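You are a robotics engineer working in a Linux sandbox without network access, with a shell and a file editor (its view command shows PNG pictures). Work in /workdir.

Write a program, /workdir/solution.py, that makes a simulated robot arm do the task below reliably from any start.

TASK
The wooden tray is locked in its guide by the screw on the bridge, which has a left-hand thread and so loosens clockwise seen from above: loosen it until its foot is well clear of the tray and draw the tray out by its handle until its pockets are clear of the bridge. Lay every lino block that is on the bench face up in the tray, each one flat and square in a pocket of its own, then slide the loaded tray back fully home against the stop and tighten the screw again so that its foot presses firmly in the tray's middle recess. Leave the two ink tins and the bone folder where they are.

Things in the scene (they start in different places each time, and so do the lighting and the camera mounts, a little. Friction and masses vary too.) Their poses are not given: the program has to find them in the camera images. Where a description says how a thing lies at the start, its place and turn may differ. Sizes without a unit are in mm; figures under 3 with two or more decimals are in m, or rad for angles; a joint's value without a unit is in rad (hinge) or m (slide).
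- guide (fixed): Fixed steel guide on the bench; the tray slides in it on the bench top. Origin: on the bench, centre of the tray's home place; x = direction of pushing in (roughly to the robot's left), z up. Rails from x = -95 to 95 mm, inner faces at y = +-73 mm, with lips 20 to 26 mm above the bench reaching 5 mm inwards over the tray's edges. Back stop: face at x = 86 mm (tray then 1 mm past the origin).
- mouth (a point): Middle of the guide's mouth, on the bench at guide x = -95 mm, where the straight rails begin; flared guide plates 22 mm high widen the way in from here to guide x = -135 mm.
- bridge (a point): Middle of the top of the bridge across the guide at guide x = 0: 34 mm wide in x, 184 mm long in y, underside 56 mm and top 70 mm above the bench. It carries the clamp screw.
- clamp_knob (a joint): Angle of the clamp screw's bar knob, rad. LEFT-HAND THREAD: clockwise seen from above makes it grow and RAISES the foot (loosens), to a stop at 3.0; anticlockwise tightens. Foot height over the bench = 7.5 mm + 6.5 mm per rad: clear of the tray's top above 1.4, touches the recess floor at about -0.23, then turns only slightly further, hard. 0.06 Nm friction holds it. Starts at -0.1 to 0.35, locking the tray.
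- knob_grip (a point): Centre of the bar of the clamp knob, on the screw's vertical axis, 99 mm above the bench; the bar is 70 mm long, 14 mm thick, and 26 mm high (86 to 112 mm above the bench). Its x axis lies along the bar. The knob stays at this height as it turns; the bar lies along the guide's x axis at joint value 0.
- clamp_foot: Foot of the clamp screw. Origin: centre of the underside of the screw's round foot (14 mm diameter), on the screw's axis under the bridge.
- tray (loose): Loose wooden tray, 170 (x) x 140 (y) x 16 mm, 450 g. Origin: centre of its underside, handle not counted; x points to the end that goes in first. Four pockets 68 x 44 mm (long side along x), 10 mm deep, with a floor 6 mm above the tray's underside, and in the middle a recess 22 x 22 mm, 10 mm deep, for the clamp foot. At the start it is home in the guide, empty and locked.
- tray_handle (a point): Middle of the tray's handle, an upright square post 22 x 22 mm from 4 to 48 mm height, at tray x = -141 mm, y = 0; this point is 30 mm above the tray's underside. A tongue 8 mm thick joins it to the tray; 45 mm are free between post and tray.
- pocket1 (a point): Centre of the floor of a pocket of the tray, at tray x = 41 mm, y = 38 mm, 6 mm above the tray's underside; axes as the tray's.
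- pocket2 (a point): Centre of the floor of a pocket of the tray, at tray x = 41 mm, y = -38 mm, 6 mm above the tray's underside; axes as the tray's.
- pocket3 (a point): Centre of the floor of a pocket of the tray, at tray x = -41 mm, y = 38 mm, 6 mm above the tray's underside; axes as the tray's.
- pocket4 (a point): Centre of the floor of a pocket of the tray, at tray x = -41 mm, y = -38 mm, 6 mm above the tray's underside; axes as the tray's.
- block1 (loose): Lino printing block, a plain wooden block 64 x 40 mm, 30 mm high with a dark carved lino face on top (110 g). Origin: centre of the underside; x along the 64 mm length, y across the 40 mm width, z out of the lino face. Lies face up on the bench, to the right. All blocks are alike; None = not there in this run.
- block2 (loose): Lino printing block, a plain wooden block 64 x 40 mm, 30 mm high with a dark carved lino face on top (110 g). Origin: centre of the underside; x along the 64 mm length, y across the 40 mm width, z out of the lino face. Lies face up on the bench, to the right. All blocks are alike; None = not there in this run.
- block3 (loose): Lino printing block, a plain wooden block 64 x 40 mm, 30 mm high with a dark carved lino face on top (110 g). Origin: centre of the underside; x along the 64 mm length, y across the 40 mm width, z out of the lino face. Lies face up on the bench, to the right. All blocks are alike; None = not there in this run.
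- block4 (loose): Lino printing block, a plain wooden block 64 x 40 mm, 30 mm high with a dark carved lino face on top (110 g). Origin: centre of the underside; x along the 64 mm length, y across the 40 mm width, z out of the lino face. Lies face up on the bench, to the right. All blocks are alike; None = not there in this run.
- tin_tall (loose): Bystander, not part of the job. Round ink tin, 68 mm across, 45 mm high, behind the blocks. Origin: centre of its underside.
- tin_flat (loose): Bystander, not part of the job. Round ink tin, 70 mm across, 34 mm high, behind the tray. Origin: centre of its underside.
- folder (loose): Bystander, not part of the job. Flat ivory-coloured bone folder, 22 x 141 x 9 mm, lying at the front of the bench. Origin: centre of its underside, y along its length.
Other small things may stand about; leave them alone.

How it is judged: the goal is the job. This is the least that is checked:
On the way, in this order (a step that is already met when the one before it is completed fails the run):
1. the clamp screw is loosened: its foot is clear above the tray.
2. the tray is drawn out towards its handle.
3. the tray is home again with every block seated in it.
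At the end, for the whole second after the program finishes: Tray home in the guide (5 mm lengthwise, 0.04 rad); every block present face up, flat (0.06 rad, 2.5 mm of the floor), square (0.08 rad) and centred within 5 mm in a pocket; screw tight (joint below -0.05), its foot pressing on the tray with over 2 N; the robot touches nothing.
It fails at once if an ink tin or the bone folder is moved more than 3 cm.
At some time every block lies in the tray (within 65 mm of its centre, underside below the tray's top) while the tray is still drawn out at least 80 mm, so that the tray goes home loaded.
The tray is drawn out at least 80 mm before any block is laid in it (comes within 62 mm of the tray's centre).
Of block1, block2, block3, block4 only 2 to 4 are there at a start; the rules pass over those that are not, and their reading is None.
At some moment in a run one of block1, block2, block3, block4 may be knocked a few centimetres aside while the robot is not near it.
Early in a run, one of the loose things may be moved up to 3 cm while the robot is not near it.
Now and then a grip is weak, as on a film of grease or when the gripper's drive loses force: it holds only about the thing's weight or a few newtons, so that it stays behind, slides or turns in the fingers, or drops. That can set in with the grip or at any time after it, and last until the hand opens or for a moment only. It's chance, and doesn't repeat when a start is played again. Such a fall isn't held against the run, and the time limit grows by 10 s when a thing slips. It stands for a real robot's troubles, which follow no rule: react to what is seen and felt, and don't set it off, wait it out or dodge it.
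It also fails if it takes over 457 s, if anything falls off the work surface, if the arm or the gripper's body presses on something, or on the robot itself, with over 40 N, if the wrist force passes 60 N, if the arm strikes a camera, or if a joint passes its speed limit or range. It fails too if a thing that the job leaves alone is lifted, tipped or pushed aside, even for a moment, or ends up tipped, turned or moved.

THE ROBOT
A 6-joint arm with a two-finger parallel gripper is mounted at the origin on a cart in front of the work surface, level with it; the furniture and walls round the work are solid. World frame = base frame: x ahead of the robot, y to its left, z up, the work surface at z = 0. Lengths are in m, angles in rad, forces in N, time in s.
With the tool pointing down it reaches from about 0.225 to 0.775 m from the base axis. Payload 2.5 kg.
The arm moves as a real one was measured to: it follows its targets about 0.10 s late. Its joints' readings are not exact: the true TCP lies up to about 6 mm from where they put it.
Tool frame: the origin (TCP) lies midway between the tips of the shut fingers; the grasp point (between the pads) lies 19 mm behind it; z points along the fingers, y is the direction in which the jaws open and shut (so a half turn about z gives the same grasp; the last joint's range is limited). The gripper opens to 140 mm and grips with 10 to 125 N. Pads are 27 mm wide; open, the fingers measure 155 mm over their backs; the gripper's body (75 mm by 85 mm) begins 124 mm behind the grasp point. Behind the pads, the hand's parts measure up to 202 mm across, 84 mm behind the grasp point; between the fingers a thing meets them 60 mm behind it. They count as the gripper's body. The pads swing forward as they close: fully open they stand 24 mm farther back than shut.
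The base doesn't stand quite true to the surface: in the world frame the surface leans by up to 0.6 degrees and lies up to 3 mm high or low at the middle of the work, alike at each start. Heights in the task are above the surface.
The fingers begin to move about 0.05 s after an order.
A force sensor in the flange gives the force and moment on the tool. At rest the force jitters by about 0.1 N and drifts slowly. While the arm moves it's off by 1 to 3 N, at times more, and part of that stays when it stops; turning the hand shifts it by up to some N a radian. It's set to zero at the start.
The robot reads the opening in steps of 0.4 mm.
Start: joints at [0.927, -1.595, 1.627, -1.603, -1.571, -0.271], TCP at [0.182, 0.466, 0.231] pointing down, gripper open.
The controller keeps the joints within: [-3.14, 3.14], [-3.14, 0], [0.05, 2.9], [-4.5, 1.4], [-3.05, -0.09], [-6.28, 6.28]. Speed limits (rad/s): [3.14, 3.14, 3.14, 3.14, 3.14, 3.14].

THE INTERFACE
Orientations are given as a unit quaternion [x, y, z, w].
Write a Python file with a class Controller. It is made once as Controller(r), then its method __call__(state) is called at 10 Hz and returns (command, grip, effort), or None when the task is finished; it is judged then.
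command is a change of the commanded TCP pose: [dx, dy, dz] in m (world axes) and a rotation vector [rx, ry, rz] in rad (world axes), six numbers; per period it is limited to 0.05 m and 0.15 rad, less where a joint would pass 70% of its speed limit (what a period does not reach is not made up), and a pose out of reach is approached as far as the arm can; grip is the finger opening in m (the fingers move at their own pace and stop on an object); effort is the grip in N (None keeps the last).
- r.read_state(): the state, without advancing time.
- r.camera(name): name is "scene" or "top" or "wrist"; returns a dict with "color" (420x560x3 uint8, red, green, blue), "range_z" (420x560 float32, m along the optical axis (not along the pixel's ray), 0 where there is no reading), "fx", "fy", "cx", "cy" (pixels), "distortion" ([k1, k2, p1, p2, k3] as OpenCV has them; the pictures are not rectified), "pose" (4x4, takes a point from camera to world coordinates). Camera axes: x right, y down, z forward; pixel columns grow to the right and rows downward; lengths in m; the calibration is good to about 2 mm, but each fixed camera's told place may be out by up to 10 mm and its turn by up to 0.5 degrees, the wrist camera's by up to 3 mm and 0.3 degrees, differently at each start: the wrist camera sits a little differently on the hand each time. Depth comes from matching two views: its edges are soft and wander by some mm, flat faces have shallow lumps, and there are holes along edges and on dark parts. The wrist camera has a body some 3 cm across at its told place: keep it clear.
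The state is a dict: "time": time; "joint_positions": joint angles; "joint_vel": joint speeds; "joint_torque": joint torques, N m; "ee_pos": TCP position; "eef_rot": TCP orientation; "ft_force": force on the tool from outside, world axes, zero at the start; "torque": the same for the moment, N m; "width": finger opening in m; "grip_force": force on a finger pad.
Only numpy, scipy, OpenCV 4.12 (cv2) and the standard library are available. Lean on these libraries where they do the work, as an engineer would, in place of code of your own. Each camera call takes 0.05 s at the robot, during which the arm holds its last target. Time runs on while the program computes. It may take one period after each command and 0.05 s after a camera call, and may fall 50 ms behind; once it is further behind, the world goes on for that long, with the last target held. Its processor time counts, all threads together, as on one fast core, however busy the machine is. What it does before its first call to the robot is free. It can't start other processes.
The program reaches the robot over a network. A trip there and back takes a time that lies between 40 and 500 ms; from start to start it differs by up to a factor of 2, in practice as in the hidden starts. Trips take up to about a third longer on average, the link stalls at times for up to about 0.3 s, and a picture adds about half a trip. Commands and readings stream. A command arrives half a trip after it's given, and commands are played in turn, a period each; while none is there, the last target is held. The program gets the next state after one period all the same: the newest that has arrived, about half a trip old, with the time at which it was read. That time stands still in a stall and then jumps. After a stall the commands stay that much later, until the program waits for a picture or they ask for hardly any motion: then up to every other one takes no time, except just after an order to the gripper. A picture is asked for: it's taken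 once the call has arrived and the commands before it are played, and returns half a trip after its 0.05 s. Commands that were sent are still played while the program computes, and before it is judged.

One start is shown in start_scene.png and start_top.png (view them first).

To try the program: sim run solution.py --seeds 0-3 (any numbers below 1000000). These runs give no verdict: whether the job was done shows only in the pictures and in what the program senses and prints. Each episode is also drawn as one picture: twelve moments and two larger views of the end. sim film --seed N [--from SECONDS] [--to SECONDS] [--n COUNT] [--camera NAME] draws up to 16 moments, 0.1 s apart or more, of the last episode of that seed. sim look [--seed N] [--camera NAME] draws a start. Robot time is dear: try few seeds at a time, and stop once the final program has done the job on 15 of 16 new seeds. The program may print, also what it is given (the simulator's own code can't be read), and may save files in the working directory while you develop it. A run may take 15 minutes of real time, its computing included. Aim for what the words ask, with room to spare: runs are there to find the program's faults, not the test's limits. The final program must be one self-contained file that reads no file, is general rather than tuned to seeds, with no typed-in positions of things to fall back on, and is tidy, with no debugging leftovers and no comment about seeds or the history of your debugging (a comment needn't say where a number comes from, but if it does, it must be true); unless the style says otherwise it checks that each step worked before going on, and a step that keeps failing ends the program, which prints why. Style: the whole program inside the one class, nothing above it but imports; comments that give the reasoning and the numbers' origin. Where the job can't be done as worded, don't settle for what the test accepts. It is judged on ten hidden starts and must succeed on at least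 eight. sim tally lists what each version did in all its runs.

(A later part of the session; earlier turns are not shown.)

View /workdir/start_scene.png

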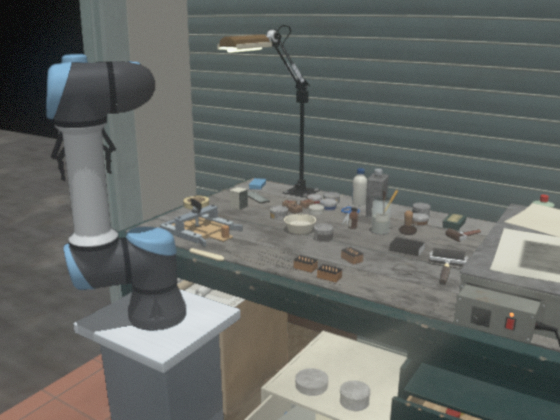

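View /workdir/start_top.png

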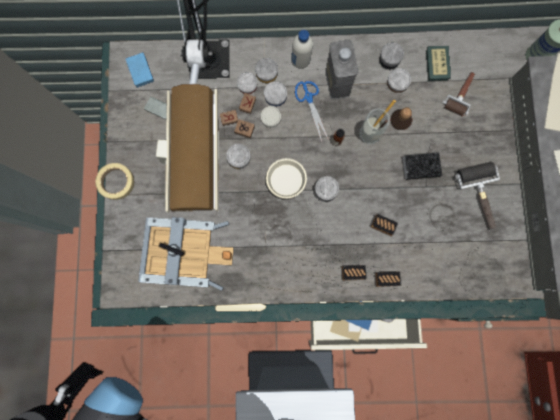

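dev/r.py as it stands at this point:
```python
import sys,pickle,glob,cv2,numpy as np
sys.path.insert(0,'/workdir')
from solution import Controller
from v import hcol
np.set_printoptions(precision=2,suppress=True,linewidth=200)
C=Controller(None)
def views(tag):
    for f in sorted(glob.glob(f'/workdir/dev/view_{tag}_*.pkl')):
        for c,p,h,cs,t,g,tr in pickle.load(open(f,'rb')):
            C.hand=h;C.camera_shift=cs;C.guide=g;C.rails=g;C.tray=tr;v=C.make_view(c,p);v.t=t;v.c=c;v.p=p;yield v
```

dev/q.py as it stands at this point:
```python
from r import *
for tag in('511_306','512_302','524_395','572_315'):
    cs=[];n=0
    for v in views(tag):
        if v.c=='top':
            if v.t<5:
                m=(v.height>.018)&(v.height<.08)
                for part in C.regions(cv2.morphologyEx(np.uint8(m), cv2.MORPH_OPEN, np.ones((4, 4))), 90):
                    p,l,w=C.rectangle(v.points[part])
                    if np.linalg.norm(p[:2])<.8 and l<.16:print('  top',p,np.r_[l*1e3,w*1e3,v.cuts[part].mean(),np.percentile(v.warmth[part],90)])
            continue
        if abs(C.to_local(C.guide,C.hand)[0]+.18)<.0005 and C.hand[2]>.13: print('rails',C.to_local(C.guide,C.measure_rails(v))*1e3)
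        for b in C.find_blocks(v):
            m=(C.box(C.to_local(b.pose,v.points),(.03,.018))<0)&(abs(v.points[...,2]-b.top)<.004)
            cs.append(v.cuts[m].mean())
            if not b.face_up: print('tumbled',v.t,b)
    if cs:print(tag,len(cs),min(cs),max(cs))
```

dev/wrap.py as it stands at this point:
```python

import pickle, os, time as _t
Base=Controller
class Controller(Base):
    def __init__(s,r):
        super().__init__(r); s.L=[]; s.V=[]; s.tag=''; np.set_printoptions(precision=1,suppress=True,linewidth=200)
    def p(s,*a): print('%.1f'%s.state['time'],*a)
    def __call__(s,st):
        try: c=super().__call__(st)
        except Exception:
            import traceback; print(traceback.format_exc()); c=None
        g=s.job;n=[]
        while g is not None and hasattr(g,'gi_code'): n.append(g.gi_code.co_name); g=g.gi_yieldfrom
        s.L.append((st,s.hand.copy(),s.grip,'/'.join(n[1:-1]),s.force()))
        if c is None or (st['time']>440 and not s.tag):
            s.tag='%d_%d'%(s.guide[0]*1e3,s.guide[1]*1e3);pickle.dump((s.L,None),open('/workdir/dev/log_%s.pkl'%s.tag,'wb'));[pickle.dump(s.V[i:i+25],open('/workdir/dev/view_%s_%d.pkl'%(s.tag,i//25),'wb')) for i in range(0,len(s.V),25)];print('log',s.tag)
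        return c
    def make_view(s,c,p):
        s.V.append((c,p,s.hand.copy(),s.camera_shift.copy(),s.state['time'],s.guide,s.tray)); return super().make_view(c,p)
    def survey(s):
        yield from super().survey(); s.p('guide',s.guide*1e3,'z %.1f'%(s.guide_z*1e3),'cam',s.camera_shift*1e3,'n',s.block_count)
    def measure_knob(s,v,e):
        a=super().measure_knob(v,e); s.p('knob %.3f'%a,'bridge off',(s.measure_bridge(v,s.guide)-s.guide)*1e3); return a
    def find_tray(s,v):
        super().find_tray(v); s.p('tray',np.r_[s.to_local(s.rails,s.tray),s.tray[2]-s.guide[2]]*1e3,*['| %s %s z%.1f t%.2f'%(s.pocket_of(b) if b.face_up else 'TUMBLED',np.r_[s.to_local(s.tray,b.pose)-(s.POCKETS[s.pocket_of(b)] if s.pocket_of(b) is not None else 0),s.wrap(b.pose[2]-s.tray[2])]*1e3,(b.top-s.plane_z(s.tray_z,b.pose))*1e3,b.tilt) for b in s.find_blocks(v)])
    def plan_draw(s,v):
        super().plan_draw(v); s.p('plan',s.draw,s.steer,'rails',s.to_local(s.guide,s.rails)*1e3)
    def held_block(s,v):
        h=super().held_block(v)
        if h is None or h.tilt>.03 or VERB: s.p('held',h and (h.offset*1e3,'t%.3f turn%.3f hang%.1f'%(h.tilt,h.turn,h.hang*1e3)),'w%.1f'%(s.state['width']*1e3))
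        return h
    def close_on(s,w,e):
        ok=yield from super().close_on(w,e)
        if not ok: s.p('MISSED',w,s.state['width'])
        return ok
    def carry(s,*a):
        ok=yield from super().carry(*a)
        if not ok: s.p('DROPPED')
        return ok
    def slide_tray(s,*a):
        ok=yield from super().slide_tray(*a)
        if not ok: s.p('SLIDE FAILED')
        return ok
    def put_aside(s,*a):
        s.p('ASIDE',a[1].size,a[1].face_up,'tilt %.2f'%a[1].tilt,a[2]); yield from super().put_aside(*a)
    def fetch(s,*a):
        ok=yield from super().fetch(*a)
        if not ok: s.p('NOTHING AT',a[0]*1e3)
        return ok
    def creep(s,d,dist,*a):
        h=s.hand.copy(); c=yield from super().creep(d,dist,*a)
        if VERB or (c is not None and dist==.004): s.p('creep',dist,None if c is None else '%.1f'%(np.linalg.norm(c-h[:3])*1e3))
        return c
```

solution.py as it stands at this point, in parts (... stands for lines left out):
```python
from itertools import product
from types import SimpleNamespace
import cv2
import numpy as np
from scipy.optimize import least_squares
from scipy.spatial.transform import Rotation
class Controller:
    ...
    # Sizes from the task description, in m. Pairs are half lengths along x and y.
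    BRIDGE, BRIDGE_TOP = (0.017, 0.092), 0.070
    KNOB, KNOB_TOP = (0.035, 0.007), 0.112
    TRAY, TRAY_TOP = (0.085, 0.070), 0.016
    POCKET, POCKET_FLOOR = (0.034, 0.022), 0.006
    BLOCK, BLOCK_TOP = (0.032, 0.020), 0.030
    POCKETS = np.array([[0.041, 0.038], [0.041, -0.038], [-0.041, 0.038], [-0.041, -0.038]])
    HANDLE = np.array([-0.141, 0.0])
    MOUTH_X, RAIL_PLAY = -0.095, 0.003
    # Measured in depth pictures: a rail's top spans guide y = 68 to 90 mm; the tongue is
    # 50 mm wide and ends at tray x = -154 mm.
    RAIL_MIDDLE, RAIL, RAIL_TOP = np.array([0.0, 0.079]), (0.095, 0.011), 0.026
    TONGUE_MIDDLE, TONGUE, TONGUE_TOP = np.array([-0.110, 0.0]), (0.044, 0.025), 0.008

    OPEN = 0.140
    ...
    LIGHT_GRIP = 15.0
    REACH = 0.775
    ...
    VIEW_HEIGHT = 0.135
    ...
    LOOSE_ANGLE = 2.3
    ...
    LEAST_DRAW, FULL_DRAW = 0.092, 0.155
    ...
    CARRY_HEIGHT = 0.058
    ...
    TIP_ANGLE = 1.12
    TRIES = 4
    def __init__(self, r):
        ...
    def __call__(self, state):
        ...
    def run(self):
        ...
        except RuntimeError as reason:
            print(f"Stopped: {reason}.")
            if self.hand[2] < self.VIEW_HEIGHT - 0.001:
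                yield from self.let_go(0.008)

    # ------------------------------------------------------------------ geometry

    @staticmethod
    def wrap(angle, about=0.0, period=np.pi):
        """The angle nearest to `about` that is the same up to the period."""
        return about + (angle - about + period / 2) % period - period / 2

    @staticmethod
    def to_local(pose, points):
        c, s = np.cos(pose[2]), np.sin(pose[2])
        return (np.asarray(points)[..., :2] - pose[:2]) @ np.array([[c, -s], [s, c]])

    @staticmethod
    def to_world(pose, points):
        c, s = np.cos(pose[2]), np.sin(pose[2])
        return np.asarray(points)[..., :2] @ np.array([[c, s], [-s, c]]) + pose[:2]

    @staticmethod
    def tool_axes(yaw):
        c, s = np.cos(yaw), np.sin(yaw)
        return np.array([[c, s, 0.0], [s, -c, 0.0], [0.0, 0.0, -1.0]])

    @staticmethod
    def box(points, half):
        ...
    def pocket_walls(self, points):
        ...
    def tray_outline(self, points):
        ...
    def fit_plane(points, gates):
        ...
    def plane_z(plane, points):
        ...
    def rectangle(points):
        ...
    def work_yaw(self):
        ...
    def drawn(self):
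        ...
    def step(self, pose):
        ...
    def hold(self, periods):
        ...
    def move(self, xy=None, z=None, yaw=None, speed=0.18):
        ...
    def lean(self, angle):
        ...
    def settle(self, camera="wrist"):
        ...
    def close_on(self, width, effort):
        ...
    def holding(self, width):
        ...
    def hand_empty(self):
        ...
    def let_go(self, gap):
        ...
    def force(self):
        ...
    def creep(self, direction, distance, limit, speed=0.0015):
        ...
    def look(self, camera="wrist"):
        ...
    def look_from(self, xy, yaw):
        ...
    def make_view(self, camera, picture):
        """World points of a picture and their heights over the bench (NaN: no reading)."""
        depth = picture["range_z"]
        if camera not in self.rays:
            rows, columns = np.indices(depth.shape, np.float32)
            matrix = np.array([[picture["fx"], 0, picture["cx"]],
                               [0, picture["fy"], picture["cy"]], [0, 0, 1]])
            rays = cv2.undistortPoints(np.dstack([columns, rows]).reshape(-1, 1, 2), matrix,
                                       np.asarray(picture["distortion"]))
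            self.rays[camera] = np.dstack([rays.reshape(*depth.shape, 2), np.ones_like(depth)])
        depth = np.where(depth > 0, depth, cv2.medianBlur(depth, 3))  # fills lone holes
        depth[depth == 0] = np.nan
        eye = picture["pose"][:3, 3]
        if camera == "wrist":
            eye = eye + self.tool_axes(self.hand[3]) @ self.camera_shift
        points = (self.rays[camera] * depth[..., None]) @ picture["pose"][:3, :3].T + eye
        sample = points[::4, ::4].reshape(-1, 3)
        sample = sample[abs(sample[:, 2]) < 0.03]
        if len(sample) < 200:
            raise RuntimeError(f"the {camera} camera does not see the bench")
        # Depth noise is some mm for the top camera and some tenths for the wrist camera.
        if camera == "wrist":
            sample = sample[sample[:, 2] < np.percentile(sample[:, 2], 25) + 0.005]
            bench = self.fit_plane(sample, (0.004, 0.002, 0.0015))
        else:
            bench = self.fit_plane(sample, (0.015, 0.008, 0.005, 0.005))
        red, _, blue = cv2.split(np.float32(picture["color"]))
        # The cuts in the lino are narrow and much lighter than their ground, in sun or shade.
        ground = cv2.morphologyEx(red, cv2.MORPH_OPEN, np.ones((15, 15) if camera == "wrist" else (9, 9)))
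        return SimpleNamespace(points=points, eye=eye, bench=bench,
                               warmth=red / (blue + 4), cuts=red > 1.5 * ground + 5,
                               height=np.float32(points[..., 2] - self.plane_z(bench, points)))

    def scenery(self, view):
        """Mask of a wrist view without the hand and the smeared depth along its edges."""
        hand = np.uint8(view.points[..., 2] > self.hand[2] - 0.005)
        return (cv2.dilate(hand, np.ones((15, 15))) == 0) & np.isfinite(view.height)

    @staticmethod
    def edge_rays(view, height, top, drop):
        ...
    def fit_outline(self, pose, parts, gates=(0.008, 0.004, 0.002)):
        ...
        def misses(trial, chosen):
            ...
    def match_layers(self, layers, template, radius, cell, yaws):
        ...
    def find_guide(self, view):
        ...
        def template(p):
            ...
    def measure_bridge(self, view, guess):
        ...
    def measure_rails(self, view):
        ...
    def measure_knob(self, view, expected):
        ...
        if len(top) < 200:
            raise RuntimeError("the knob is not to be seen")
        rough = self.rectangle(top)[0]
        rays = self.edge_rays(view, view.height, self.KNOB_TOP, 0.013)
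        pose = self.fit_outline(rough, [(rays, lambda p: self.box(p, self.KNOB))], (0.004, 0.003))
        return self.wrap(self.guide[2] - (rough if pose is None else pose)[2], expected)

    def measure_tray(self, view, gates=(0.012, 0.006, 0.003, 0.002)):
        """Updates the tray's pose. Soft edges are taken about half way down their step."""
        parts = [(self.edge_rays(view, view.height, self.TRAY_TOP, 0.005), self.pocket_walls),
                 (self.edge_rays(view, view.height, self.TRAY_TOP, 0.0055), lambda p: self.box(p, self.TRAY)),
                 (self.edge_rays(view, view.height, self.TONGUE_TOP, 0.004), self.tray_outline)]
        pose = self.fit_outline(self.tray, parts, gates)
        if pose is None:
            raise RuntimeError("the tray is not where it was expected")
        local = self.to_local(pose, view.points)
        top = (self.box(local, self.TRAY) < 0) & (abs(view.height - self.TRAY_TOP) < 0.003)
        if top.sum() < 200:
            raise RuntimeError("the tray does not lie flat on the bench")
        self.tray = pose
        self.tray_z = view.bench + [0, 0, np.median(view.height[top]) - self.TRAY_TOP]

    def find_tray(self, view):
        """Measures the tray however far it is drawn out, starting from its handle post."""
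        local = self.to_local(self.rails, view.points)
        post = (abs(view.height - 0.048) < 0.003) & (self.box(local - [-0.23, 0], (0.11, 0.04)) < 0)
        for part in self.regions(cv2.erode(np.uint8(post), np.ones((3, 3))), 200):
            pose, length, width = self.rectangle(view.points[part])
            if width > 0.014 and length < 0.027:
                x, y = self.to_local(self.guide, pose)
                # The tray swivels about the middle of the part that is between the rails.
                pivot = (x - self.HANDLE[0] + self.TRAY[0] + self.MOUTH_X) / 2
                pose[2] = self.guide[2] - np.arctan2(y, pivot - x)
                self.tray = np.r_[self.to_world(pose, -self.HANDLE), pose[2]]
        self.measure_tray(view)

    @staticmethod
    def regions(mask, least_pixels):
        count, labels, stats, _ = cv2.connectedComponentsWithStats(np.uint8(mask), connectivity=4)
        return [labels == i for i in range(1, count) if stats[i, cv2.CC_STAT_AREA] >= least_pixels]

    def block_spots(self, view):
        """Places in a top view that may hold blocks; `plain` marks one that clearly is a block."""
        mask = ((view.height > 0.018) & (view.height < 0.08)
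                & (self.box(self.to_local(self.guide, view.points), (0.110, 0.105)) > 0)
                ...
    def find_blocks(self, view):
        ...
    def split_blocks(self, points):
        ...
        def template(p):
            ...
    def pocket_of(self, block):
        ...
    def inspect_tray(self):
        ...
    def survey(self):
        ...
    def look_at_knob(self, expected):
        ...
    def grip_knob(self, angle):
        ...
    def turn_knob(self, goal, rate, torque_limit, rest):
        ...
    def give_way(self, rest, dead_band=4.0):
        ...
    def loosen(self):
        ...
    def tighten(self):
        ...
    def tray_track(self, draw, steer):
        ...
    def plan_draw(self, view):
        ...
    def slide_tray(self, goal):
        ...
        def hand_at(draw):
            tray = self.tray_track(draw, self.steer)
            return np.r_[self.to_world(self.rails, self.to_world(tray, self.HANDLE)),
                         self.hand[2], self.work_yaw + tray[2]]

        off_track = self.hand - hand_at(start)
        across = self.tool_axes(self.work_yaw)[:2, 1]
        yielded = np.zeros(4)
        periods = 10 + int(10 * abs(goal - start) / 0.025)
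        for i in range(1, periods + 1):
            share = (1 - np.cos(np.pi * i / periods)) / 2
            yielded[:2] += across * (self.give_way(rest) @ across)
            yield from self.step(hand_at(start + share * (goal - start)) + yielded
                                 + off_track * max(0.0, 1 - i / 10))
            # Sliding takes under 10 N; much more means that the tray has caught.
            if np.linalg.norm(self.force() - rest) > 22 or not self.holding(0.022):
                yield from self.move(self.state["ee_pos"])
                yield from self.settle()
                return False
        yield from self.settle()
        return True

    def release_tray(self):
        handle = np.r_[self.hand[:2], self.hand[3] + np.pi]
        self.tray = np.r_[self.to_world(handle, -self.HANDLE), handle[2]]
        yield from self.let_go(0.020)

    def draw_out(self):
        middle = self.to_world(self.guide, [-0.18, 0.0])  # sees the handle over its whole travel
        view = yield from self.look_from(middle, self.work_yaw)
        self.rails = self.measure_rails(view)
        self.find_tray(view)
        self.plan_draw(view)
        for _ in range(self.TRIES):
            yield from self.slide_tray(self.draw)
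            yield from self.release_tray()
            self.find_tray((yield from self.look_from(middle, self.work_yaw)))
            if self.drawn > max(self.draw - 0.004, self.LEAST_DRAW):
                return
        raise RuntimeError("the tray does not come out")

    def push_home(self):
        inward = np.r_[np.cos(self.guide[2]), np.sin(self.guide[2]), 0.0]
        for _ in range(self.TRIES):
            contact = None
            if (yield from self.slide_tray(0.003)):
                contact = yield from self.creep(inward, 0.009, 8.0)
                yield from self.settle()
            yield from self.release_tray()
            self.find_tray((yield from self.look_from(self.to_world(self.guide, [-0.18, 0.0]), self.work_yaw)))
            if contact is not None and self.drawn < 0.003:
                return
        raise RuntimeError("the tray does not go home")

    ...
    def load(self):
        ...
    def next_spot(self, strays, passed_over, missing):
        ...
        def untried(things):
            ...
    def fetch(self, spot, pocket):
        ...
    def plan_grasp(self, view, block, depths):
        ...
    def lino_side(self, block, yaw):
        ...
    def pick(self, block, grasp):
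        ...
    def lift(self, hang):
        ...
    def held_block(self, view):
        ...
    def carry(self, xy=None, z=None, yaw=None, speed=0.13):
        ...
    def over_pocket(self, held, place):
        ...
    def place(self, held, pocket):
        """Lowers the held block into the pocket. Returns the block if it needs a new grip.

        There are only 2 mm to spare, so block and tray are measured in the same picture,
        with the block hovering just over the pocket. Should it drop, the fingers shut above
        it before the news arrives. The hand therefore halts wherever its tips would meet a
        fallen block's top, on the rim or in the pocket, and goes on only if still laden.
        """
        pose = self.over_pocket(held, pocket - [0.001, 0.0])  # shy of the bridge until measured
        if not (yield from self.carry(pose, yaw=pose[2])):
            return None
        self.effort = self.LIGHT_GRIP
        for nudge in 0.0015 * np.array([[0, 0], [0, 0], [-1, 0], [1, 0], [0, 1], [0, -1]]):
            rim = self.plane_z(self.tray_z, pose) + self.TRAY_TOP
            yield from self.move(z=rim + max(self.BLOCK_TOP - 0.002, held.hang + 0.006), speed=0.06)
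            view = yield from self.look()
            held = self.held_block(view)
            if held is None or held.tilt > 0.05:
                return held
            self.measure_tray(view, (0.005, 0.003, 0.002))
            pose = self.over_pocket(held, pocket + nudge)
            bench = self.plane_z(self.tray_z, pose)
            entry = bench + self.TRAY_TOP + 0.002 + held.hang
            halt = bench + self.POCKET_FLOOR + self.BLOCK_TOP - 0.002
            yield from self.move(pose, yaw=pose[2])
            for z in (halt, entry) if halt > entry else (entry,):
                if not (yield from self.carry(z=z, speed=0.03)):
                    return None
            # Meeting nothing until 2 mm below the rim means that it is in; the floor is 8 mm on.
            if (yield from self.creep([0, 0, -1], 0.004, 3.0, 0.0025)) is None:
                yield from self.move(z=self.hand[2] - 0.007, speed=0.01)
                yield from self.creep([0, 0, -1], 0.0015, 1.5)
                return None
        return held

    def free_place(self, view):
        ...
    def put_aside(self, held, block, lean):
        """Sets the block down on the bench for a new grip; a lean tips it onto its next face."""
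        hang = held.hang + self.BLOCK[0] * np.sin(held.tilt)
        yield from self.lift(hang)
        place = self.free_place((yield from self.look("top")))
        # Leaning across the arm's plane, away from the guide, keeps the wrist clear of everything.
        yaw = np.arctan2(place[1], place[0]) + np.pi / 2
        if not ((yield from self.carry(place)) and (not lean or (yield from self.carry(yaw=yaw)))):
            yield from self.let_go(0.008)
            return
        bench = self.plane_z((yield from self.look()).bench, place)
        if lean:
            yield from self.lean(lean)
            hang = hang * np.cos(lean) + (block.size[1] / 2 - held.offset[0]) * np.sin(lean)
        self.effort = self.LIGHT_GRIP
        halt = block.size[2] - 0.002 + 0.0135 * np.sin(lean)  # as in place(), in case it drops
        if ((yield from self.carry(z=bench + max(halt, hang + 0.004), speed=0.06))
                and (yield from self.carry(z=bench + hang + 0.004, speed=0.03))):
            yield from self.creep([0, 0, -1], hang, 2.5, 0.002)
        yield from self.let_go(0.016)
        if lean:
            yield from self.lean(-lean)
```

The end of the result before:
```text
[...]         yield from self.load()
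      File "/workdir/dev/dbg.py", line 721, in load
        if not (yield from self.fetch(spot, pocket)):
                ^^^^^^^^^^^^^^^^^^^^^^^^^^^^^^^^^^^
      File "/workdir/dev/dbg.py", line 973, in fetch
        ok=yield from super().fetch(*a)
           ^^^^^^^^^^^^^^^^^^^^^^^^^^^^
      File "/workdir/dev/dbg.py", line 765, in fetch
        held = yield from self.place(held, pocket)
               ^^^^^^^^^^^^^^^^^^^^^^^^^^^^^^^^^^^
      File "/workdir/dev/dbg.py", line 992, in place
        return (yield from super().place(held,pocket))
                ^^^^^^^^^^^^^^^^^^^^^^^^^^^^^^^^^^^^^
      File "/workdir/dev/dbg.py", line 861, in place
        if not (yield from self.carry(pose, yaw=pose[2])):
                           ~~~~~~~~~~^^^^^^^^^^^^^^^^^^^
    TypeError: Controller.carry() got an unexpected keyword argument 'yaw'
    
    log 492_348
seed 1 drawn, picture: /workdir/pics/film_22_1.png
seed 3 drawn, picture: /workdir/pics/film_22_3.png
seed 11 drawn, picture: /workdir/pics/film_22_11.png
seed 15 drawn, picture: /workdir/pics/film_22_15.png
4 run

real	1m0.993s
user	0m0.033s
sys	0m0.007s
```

```bash
cd /workdir; sed -i 's/def carry(s,\*a)/def carry(s,*a,**k)/; s/super().carry(\*a)/super().carry(*a,**k)/' dev/wrap.py; rm dev/log_* dev/view_*; time X=dev/inj.py dev/go 1,11,15,3
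```

```text
seed 1: ran (285.27 s, 0.48 s of it while the program computed)
  peaks (forces smoothed over 0.04 s; joint_speed as a share of its limit): {'wrist_N': 15.6, 'joint_speed': 0.37}
  printed:
    20.0 guide [ 524.3  395.2 1768.5] z -4.1 cam [0.9 0.9 0.5] n 4
    22.3 knob 0.165 bridge off [0.2 0.1 1.3]
    36.1 knob 2.299 bridge off [-0.3 -0.2 -4.5]
    38.5 tray [-0.8  0.2  0.3]
    38.5 plan 0.155 0.0 rails [1.9 3.1]
    55.7 tray [-155.8   -1.8   -1.9]
    57.2 tray [-155.7   -1.9   -3.5]
    87.5 tray [-155.9   -1.8   -1.6] | 0 [  0.3  -0.7 -19.9] z36.3 t0.01
    99.1 INJECT drop 0.043
    104.6 DROPPED
    107.7 tray [-155.8   -1.8   -2.9] | None [ 18.8 -34.4 198. ] z46.2 t0.01 | 0 [  0.2  -0.6 -15.5] z36.3 t0.01
    116.9 INJECT drop 0.05
    120.5 held None w0.0
    123.8 tray [-155.9   -1.9   -3.4] | 1 [ -0.2   0.  -10.6] z36.2 t0.01 | 0 [  0.3  -0.6 -20. ] z36.3 t0.01
    136.6 INJECT drop 0.047
    142.5 DROPPED
    145.4 tray [-155.9   -1.8   -3.1] | None [-120.    45.9  -70.4] z41.4 t0.35 | 1 [ -0.3   0.1 -14.8] z36.2 t0.01 | 0 [  0.2  -0.6 -19.9] z36.3 t0.01
    154.7 held (array([15.8, -2.3]), 't0.348 turn-0.007 hang12.3') w42.0
    154.7 ASIDE (0.064, 0.04, 0.03) True tilt 0.35 0.0
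    194.2 tray [-155.9   -1.8   -3.3] | 2 [ 0.4 -0.9 -1.1] z36.2 t0.01 | 1 [-0.2  0.3 -6.8] z36.2 t0.01 | 0 [  0.5  -0.5 -11.7] z36.3 t0.01
    227.3 tray [-155.8   -1.8   -2.2] | 3 [-0.2  0.   2.7] z36.1 t0.01 | 2 [ 0.5 -0.8 -1.3] z36.2 t0.01 | 1 [-0.2  0.1 -7.2] z36.2 t0.01 | 0 [  0.3  -0.6 -21.5] z36.3 t0.01
    249.6 tray [0.8 1.5 3.6] | 3 [ 0.4 -0.6 -3. ] z36.2 t0.00 | 2 [ 0.9 -0.9 -7.5] z36.2 t0.01
    251.9 knob 2.290 bridge off [-0.6 -0.2 -1.2]
    271.7 knob -0.253 bridge off [ 0.4  0.2 -0.9]
    283.5 TUG [-0.  -0.3  0.1  1.5  2.6  2.8  4.8  6.   7.1  7.6  8.9  9.7 11.1]
    Done: the loaded tray is home and clamped.
    log 524_395
seed 11: stopped at 477.01 s: out of time (477.01 s, 0.49 s of it while the program computed)
  peaks (forces smoothed over 0.04 s; joint_speed as a share of its limit): {'wrist_N': 28.76, 'joint_speed': 0.39}
  printed:
    19.3 guide [ 485.2  285.  1399.6] z -4.5 cam [ 1.9 -2.7 -0.8] n 4
    21.5 knob 0.320 bridge off [ 0.3 -0.1  1.4]
    34.7 knob 2.292 bridge off [-0.2 -0.5 -1.7]
    37.4 tray [ 0.3  1.5 -3.7]
    37.4 plan 0.155 1.0 rails [0.7 2.6]
    54.4 tray [-156.4    6.8  -82.5]
    55.8 tray [-156.3    6.8  -83.3]
    84.0 tray [-156.4    6.8  -83.3] | 0 [-0.3 -0.1  2.3] z36.6 t0.01
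    95.1 INJECT drop 0.12
    98.1 DROPPED
    101.0 tray [-156.3    6.8  -81.7] | TUMBLED [ -46.9 -132.4  221.5] z39.0 t0.02 | 0 [-0.2 -0.5 13.6] z36.6 t0.01
    123.2 ASIDE (0.064, 0.03, 0.04) False tilt 0.01 1.12
    157.3 INJECT drop 0.045
    162.2 held None w0.0
    165.5 tray [-156.5    6.1  -88.4] | 1 [-2.  -1.3 13.5] z35.9 t0.01 | 0 [-0.3  0.1 10.7] z36.6 t0.02
    176.2 INJECT drop 0.115
    182.3 held (array([17.1,  2.6]), 't0.042 turn0.195 hang24.9') w41.6
    192.3 tray [-156.6    6.2  -87.6] | 2 [ 0.6 -1.2 -0.5] z36.6 t0.01 | 1 [-1.9 -1.6  9.7] z35.9 t0.01 | 0 [-0.2 -0.1 15.2] z36.6 t0.01
    223.3 tray [-163.5   -4.9 -174.5] | None [-32.6 -28.5 102.5] z36.0 t0.01 | None [-38.6  45.1  86.1] z36.6 t0.01 | None [ 47.2 -23.9  94.8] z36.0 t0.01 | None [42.4 53.6 94. ] z36.6 t0.02
    239.0 creep 0.004 1.9
    243.6 creep 0.004 1.9
    248.3 creep 0.004 1.9
    252.8 creep 0.004 1.8
    257.4 creep 0.004 1.8
    262.1 creep 0.004 2.0
    262.1 ASIDE (0.064, 0.04, 0.03) True tilt 0.00 0.0
    283.7 held None w0.0
    310.7 tray [-162.9   -2.6 -158.5] | None [-33.4 -30.6  78. ] z36.0 t0.01 | None [-38.4  43.6  72.9] z36.6 t0.01 | None [ 46.1 -26.9  75. ] z35.9 t0.01 | None [36.8 37.3 77.2] z46.5 t0.01
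    327.5 creep 0.004 1.8
    333.8 creep 0.004 1.8
    340.1 creep 0.004 1.9
    346.5 creep 0.004 1.9
    352.8 creep 0.004 1.9
    359.3 creep 0.004 1.9
    359.3 ASIDE (0.064, 0.04, 0.03) True tilt 0.01 0.0
    390.8 creep 0.004 1.7
    396.9 creep 0.004 1.7
    403.2 creep 0.004 1.7
    409.5 creep 0.004 1.7
    415.7 creep 0.004 1.7
    422.1 creep 0.004 1.7
    422.1 ASIDE (0.064, 0.04, 0.03) True tilt 0.01 0.0
    log 485_284
    453.5 creep 0.004 1.7
    459.7 creep 0.004 1.7
    466.1 creep 0.004 1.7
    472.3 creep 0.004 1.7
seed 15: stopped at 395.97 s: the force at the wrist passed 60 N (395.97 s, 0.46 s of it while the program computed)
  peaks (forces smoothed over 0.04 s; joint_speed as a share of its limit): {'wrist_N': 62.53, 'joint_speed': 0.39}
  printed:
    21.5 guide [ 520.5  380.  1405.7] z -4.1 cam [-0.1  1.5  2.2] n 3
    23.6 knob 0.100 bridge off [-0.5  0.2  1.2]
    37.7 knob 2.303 bridge off [-0.   0.1  1.3]
    40.2 tray [-0.1 -0.6 -3.9]
    40.2 plan 0.155 0.0 rails [1.8 3. ]
    57.2 tray [-156.3   -1.8   -3. ]
    58.6 tray [-156.2   -1.7   -2.1]
    69.7 held None w0.0
    97.7 tray [-156.4   -1.7   -1.6] | 0 [  0.8  -0.4 -10.2] z36.4 t0.02
    109.4 INJECT drop 0.104
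    112.6 DROPPED
    115.5 tray [-156.    -1.7   -0.7] | TUMBLED [-130.5  -68.8   61.8] z29.9 t0.01 | 0 [ 0.3 -0.2 -6.1] z36.4 t0.01
    130.9 ASIDE (0.064, 0.04, 0.03) False tilt 0.01 1.12
    170.5 held None w0.0
    190.9 ASIDE (0.064, 0.03, 0.04) False tilt 0.01 1.12
    222.0 INJECT drop 0.047
    227.2 held None w0.0
    230.4 tray [-156.2   -1.5    0.3] | 2 [-1.1  1.6  0. ] z36.4 t0.01 | 0 [ 0.9 -0.3 -4.8] z36.4 t0.01
    242.6 INJECT drop 0.04
    246.8 DROPPED
    249.9 tray [-87.3   1.8 250.5] | None [-139.8   -4.8 -259.1] z44.3 t0.29 | None [ -98.6   62.6 -251.7] z36.3 t0.01 | None [ -17.8   40.  -259.3] z36.4 t0.02
    258.6 held (array([-2.7, -0.2]), 't0.276 turn-0.011 hang11.9') w38.6
    258.6 ASIDE (0.064, 0.04, 0.03) True tilt 0.28 0.0
    285.0 held (array([-1.7,  1.4]), 't0.165 turn-0.010 hang14.4') w38.2
    285.0 ASIDE (0.064, 0.04, 0.03) True tilt 0.02 0.0
    311.1 held (array([-1.3,  0.8]), 't0.160 turn-0.002 hang14.6') w38.2
    311.1 ASIDE (0.064, 0.04, 0.03) True tilt 0.01 0.0
    337.1 held (array([-1. ,  1.2]), 't0.153 turn0.007 hang14.7') w38.2
    337.1 ASIDE (0.064, 0.04, 0.03) True tilt 0.01 0.0
    351.8 tray [-81.1  -3.6   7.2] | None [-141.5 -145.5  261. ] z30.0 t0.01 | None [-120.    39.8   -6.1] z36.5 t0.01 | 2 [ 1.7 -2.4 -9.5] z36.3 t0.01
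    376.6 tray [-81.3  -4.1   2.6] | None [-140.8 -145.9  261.1] z30.0 t0.01 | 2 [ 1.6 -2.1  0.6] z36.4 t0.01 | None [39.5 38.4  6.7] z30.2 t0.01
    379.6 NOTHING AT [ 476.9  346.5 1415. ]
    381.5 tray [-81.3  -3.7   9.2] | None [-141.8 -145.3  258.7] z30.0 t0.01 | 2 [  1.8  -2.4 -16.5] z36.3 t0.01 | None [39.6 37.8  4.5] z30.2 t0.01
seed 3: ran (264.47 s, 0.47 s of it while the program computed)
  peaks (forces smoothed over 0.04 s; joint_speed as a share of its limit): {'wrist_N': 35.22, 'joint_speed': 0.43}
  printed:
    20.7 guide [ 492.9  348.8 1621.2] z -4.3 cam [-0.4 -1.1  1.6] n 2
    23.0 knob 0.231 bridge off [0.1 0.  2.2]
    36.6 knob 2.293 bridge off [-0.1 -0.1 -3.4]
    39.1 tray [-1.   0.   0.3]
    39.1 plan 0.155 0.0 rails [2.  2.7]
    56.2 tray [-155.9   -1.6   -1.7]
    57.5 tray [-155.8   -1.7   -2.3]
    84.8 tray [-155.7   -1.7   -3.2] | 2 [ -0.1  -0.8 -13.9] z36.2 t0.01
    96.9 held None w0.0
    106.5 INJECT drop 0.105
    110.4 DROPPED
    113.3 tray [-155.7   -1.7   -3.3] | TUMBLED [-141.6  -84.5  172.3] z29.9 t0.01 | 2 [ -0.1  -0.8 -17.3] z36.2 t0.00
    125.0 ASIDE (0.064, 0.04, 0.03) False tilt 0.01 1.12
    163.7 ASIDE (0.064, 0.03, 0.04) False tilt 0.00 1.12
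    194.4 INJECT drop 0.047
    199.5 held None w0.0
    202.6 tray [-155.6   -1.7   -2.9] | 2 [ -0.   -0.7 -12.4] z36.2 t0.01 | 3 [ 1.1 -1.8 11.4] z36.0 t0.01
    228.9 tray [1.1 1.5 6.7] | 2 [  0.5  -1.1 -22.2] z36.3 t0.01 | 3 [ 1.5 -2.   3. ] z36.2 t0.01
    231.6 knob 2.296 bridge off [-0.3 -0.1 -2.4]
    251.0 knob -0.253 bridge off [0.3 0.1 0.8]
    262.8 TUG [-0.  -0.  -0.1  1.8  2.9  3.9  5.7  6.7  7.9  9.4 10.3 11.5 11.9]
    Done: the loaded tray is home and clamped.
    log 492_348
seed 1 drawn, picture: /workdir/pics/film_26_1.png
seed 3 drawn, picture: /workdir/pics/film_26_3.png
seed 11 drawn, picture: /workdir/pics/film_26_11.png
seed 15 drawn, picture: /workdir/pics/film_26_15.png
4 run

real	6m47.602s
user	0m0.032s
sys	0m0.017s
```

```bash
cd /workdir; cat > dev/q.py <<'E'
from r import *
rows=[]
for tag,t in(('492_348',113),('485_284',223),('485_284',100.5)):
    for v in views(tag):
        if v.t>t: break
    rows.append(np.vstack([v.p['color'][...,::-1],hcol(v.height,-.003,.05)]))
cv2.imwrite('dev/a.png',np.hstack(rows))
for tag in('492_348','485_284'):
    L,_=pickle.load(open(f'dev/log_{tag}.pkl','rb'))
    print([(round(l[0]['time'],1),l[3],l[4].round(),round(l[1][2]*1e3)) for l in L if np.linalg.norm(l[4])>22][::3])
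E
python3 dev/q.py; sim film --seed 15 --from 281 --to 286 --n 8 --camera wrist;sim film --seed 15 --from 111.3 --to 112.8 --n 16 --camera wrist
```

View /workdir/dev/a.png

```text
[(138.7, 'load/fetch/fetch/put_aside/put_aside/carry/carry/settle/hold', array([-7., -4., 21.]), 21), (139.5, 'load/fetch/fetch/put_aside/put_aside/creep/creep', array([-7., -3., 26.]), 20), (139.8, 'load/fetch/fetch/put_aside/put_aside/creep/creep', array([-8., -4., 26.]), 20), (140.2, 'load/fetch/fetch/put_aside/put_aside/let_go/hold', array([-8., -5., 32.]), 22), (140.4, 'load/fetch/fetch/put_aside/put_aside/let_go/hold', array([-8., -6., 34.]), 22)]
[(262.4, 'load/fetch/fetch/put_aside/put_aside/lift/move', array([-6.,  2., 24.]), 52)]
picture: /workdir/pics/part_1_15.png
picture: /workdir/pics/part_2_15.png
```

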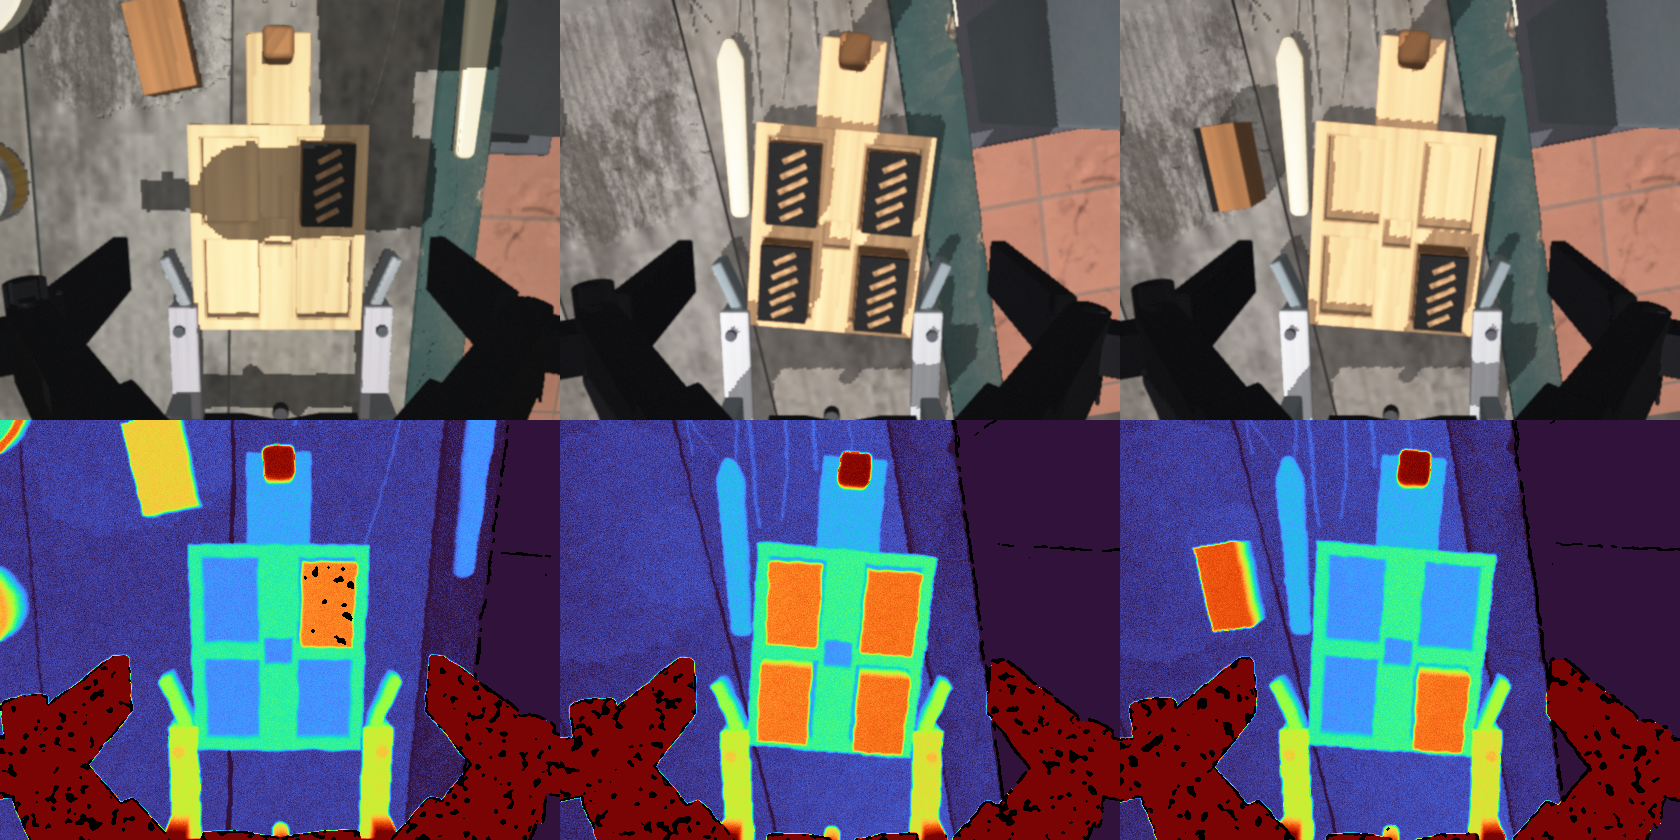

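View /workdir/pics/part_1_15.png

View /workdir/pics/part_2_15.png

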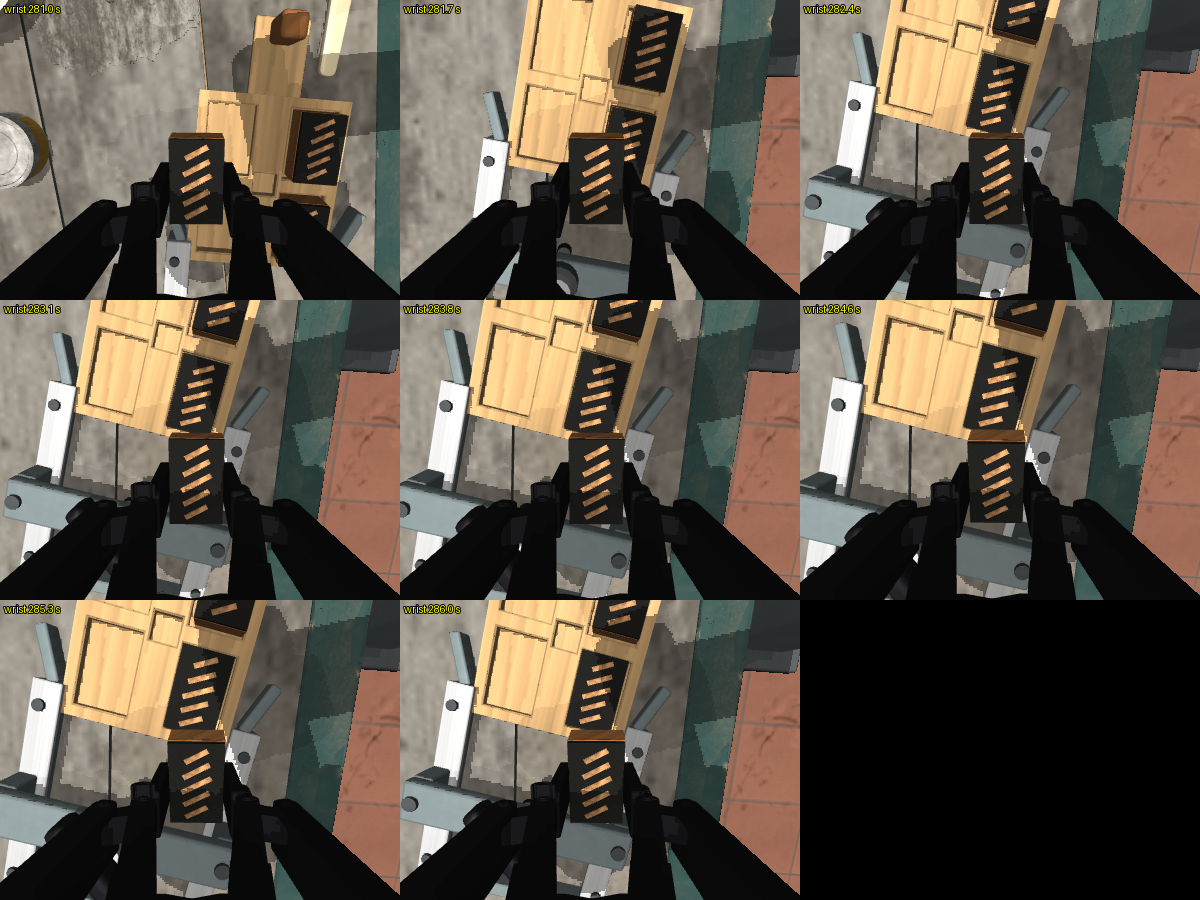

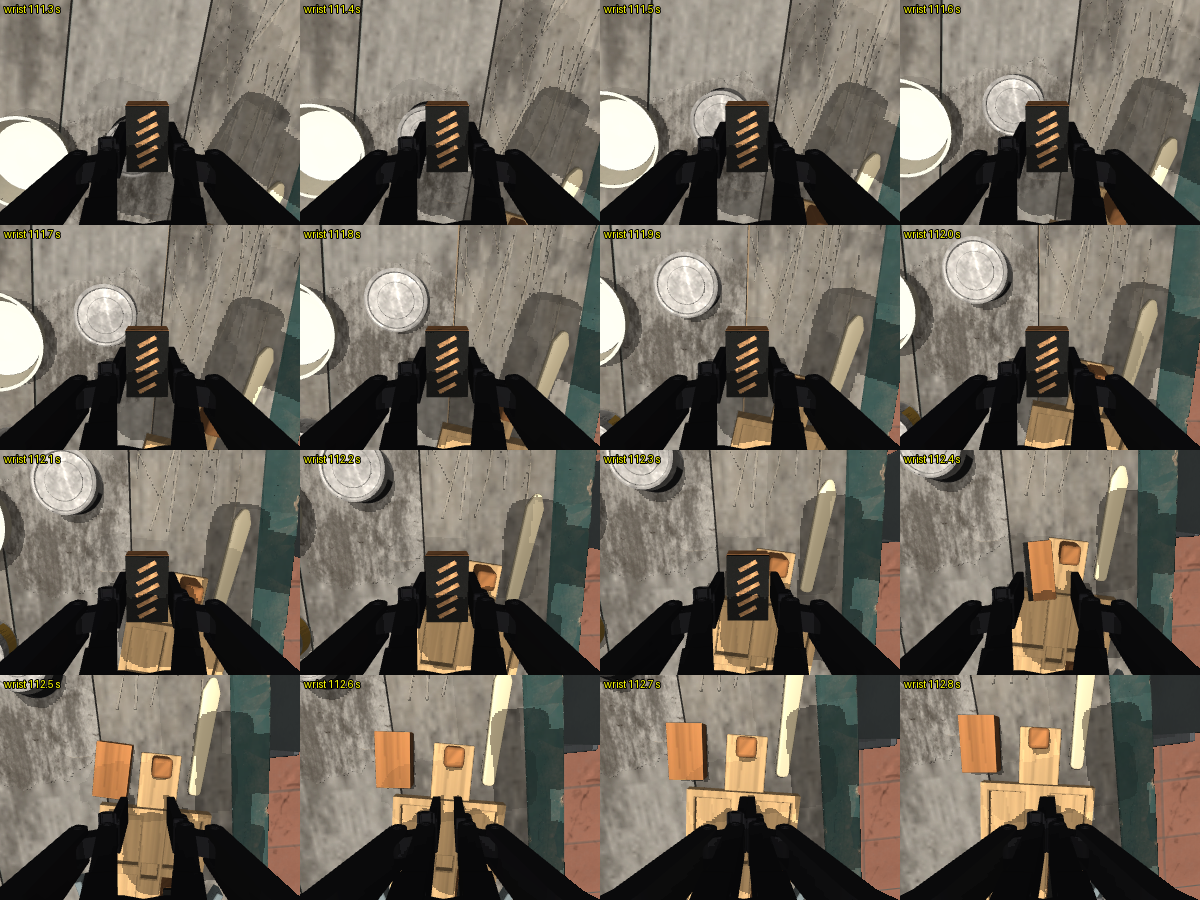

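```bash
cd /workdir; python3 - <<'E'
s=open('solution.py').read()
def rep(a,b,n=1):
    global s
    assert s.count(a)==n,(a,s.count(a)); s=s.replace(a,b)
def between(a,b,new):
    global s
    i=s.index(a);j=s.index(b,i) if b else len(s);s=s[:i]+new+s[j:]
between("    def find_tray(","    @staticmethod\n    def regions",'''    def find_tray(self, view):
        """Finds and measures the tray, however far it is drawn out and whatever lies in it."""
        def template(p):
            body = self.box(p, self.TRAY) < 0
            post = self.box(p - self.HANDLE, (0.011, 0.011)) < 0
            whole = self.tray_outline(p) < 0
            return -1.0 * whole, whole & ~body & ~post, body & (self.pocket_walls(p) < 0), post

        near = self.box(self.to_local(self.rails, view.points) - [-0.14, 0.0], (0.23, 0.12)) < 0
        layers = [view.points[near & (abs(view.height - level) < 0.003)]
                  for level in (0.0, self.TONGUE_TOP, self.TRAY_TOP, self.HANDLE_TOP)]
        pose, score = self.match_layers(layers, template, 0.16, 0.0025, self.guide[2] + np.linspace(-0.25, 0.25, 21))
        if score < 0.2:
            raise RuntimeError("the tray is not to be seen")
        self.tray = pose
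        self.measure_tray(view)

''')
rep("def measure_tray(self, view, gates=(0.012, 0.006, 0.003, 0.002)):","def measure_tray(self, view):")
rep("self.fit_outline(self.tray, parts, gates)","self.fit_outline(self.tray, parts, (0.005, 0.003, 0.002))")
rep("self.measure_tray(view, (0.005, 0.003, 0.002))","self.measure_tray(view)")
rep("HANDLE = np.array([-0.141, 0.0])","HANDLE, HANDLE_TOP = np.array([-0.141, 0.0]), 0.048")
rep('''        depth = np.where(depth > 0, depth, cv2.medianBlur(depth, 3))  # fills lone holes
        depth[depth == 0] = np.nan
''','''        depth = self.fill_holes(depth)
''')
rep('''    def scenery(''','''    @staticmethod
    def fill_holes(depth):
        """Fills lone holes, and larger ones (shaded lino) where the depth around them is even."""
        depth = np.where(depth > 0, depth, cv2.medianBlur(depth, 3))
        valid = np.float32(depth > 0)
        window = np.ones((11, 11))
        even = abs(cv2.dilate(depth, window) - cv2.erode(depth + 100 * (1 - valid), window)) < 0.007
        mean = cv2.blur(depth, window.shape) / np.maximum(cv2.blur(valid, window.shape), 1e-6)
        return np.where(depth > 0, depth, np.where(even, mean, np.nan))

    def scenery(''')
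rep('''        if not (yield from self.carry(pose, yaw=pose[2])):
            return None
        self.effort''','''        # The way leads round the handle post, on which a falling block would tumble.
        bend = self.HANDLE + [-0.05, 0.055 * np.sign(pocket[1])]
        if self.to_local(self.tray, self.hand)[0] < self.HANDLE[0]:
            if not (yield from self.carry(self.to_world(self.tray, bend), yaw=pose[2])):
                return None
        if not (yield from self.carry(pose, yaw=pose[2])):
            return None
        self.effort''')
rep('''        if ((yield from self.carry(z=bench + max(halt, hang + 0.004), speed=0.06))
                and (yield from self.carry(z=bench + hang + 0.004, speed=0.03))):''','''        near = hang + (0.012 if lean else 0.004)  # the arm's error is another when it leans
        if ((yield from self.carry(z=bench + max(halt, near), speed=0.06))
                and (yield from self.carry(z=bench + near, speed=0.03))):''')
rep('''            if np.linalg.norm(self.force() - rest) > 22 or not self.holding(0.022):
                yield from self.move(self.state["ee_pos"])
                yield from self.settle()''','''            caught = np.linalg.norm(self.force() - rest) > 22
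            if caught:
                yield from self.move(self.state["ee_pos"])
            if caught or not self.holding(0.022):
                yield from self.settle()''')
between("    def release_tray(","    def draw_out(",'''    def look_at_handle(self):
        """A view of the handle wherever it is on its way, and of the bench that the tray will cross."""
        return (yield from self.look_from(self.to_world(self.guide, [-0.18, 0.0]), self.work_yaw))

''')
rep("yield from self.release_tray()","yield from self.let_go(0.020)",2)
rep('''        middle = self.to_world(self.guide, [-0.18, 0.0])  # sees the handle over its whole travel
        view = yield from self.look_from(middle, self.work_yaw)''','''        view = yield from self.look_at_handle()''')
rep("self.find_tray((yield from self.look_from(middle, self.work_yaw)))","self.find_tray((yield from self.look_at_handle()))")
rep("self.find_tray((yield from self.look_from(self.to_world(self.guide, [-0.18, 0.0]), self.work_yaw)))","self.find_tray((yield from self.look_at_handle()))")
open('solution.py','w').write(s)
E
cat > dev/q.py <<'E'
from r import *
import time
m=C.match_layers
def ml(*a):
    r=m(*a);C.sc=r;return r
C.match_layers=ml
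for tag in('492_348','485_284','524_395'):
    for v in views(tag):
        l=C.to_local(C.guide,C.hand) if C.guide is not None else [0,0]
        if v.c=='wrist' and C.hand[2]>.13 and abs(l[0]+.18)<.012 and abs(l[1])<.02:
            t=time.process_time();C.find_tray(v);t=time.process_time()-t
            print(round(v.t),round(t,2),round(C.sc[1],2),(C.sc[0]-C.tray)*1e3,np.r_[C.to_local(C.guide,C.tray),C.tray[2]-C.guide[2]]*1e3,[C.pocket_of(b) for b in C.find_blocks(v)])
E
python3 dev/q.py
```

```text
39 0.21 0.62 [ 0.34  0.69 -0.27] [0.98 2.69 0.27] []
56 0.21 0.94 [0.74 0.56 1.69] [-153.98    1.07   -1.69] []
58 0.21 0.94 [ 0.52 -0.9   2.29] [-153.88    1.03   -2.29] []
85 0.21 0.93 [0.59 1.65 3.23] [-153.7     1.03   -3.23] [2]
113 0.2 0.93 [0.6  1.65 3.34] [-153.73    0.95   -3.34] [None, 2]
203 0.2 0.92 [0.51 1.32 2.93] [-153.59    0.98   -2.93] [2, 3]
229 0.21 0.52 [ 1.73  1.31 -6.71] [3.05 4.21 6.71] [2, 3]
37 0.21 0.61 [  1.12  -0.55 -21.27] [ 0.97  4.1  -3.73] []
54 0.21 0.95 [0.62 0.47 7.55] [-155.72    9.41  -82.55] []
56 0.2 0.94 [  1.08  -0.17 -16.69] [-155.6     9.42  -83.31] []
84 0.21 0.92 [0.11 1.38 8.33] [-155.76    9.39  -83.33] [0]
101 0.21 0.92 [0.7  1.97 6.68] [-155.66    9.43  -81.68] [None, 0]
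165 0.21 0.9 [  0.03   0.48 -11.57] [-155.87    8.72  -88.43] [1, 0]
192 0.2 0.89 [  0.09   0.08 -12.42] [-155.97    8.83  -87.58] [2, 1, 0]
223 0.21 0.89 [ 0.01  1.54 12.11] [-156.17    8.9   -87.11] [3, 2, 1, 0]
311 0.2 0.85 [  0.02   1.4  -11.64] [-156.27    8.82  -88.36] [3, 2, 1, None]
39 0.21 0.63 [-0.34  1.48 -0.26] [1.05 3.3  0.26] []
56 0.21 0.96 [-0.42  0.27  1.89] [-153.9     1.34   -1.89] []
57 0.21 0.94 [-0.67  1.26  3.53] [-153.8     1.25   -3.53] []
88 0.21 0.93 [-0.08  1.24  1.59] [-154.04    1.32   -1.59] [0]
108 0.21 0.87 [-0.89  1.14  2.88] [-153.89    1.31   -2.88] [None, 0]
124 0.2 0.91 [-0.78  1.33  3.41] [-154.04    1.28   -3.41] [1, 0]
145 0.21 0.9 [-0.73  1.55  3.11] [-154.01    1.31   -3.11] [None, 1, 0]
194 0.21 0.91 [-1.05  1.54  3.28] [-154.01    1.29   -3.28] [2, 1, 0]
227 0.21 0.9 [-0.08  2.33  2.25] [-153.97    1.36   -2.25] [3, 2, 1, 0]
250 0.21 0.54 [ 1.32  2.61 -3.65] [2.66 4.69 3.65] [3, 2]
```

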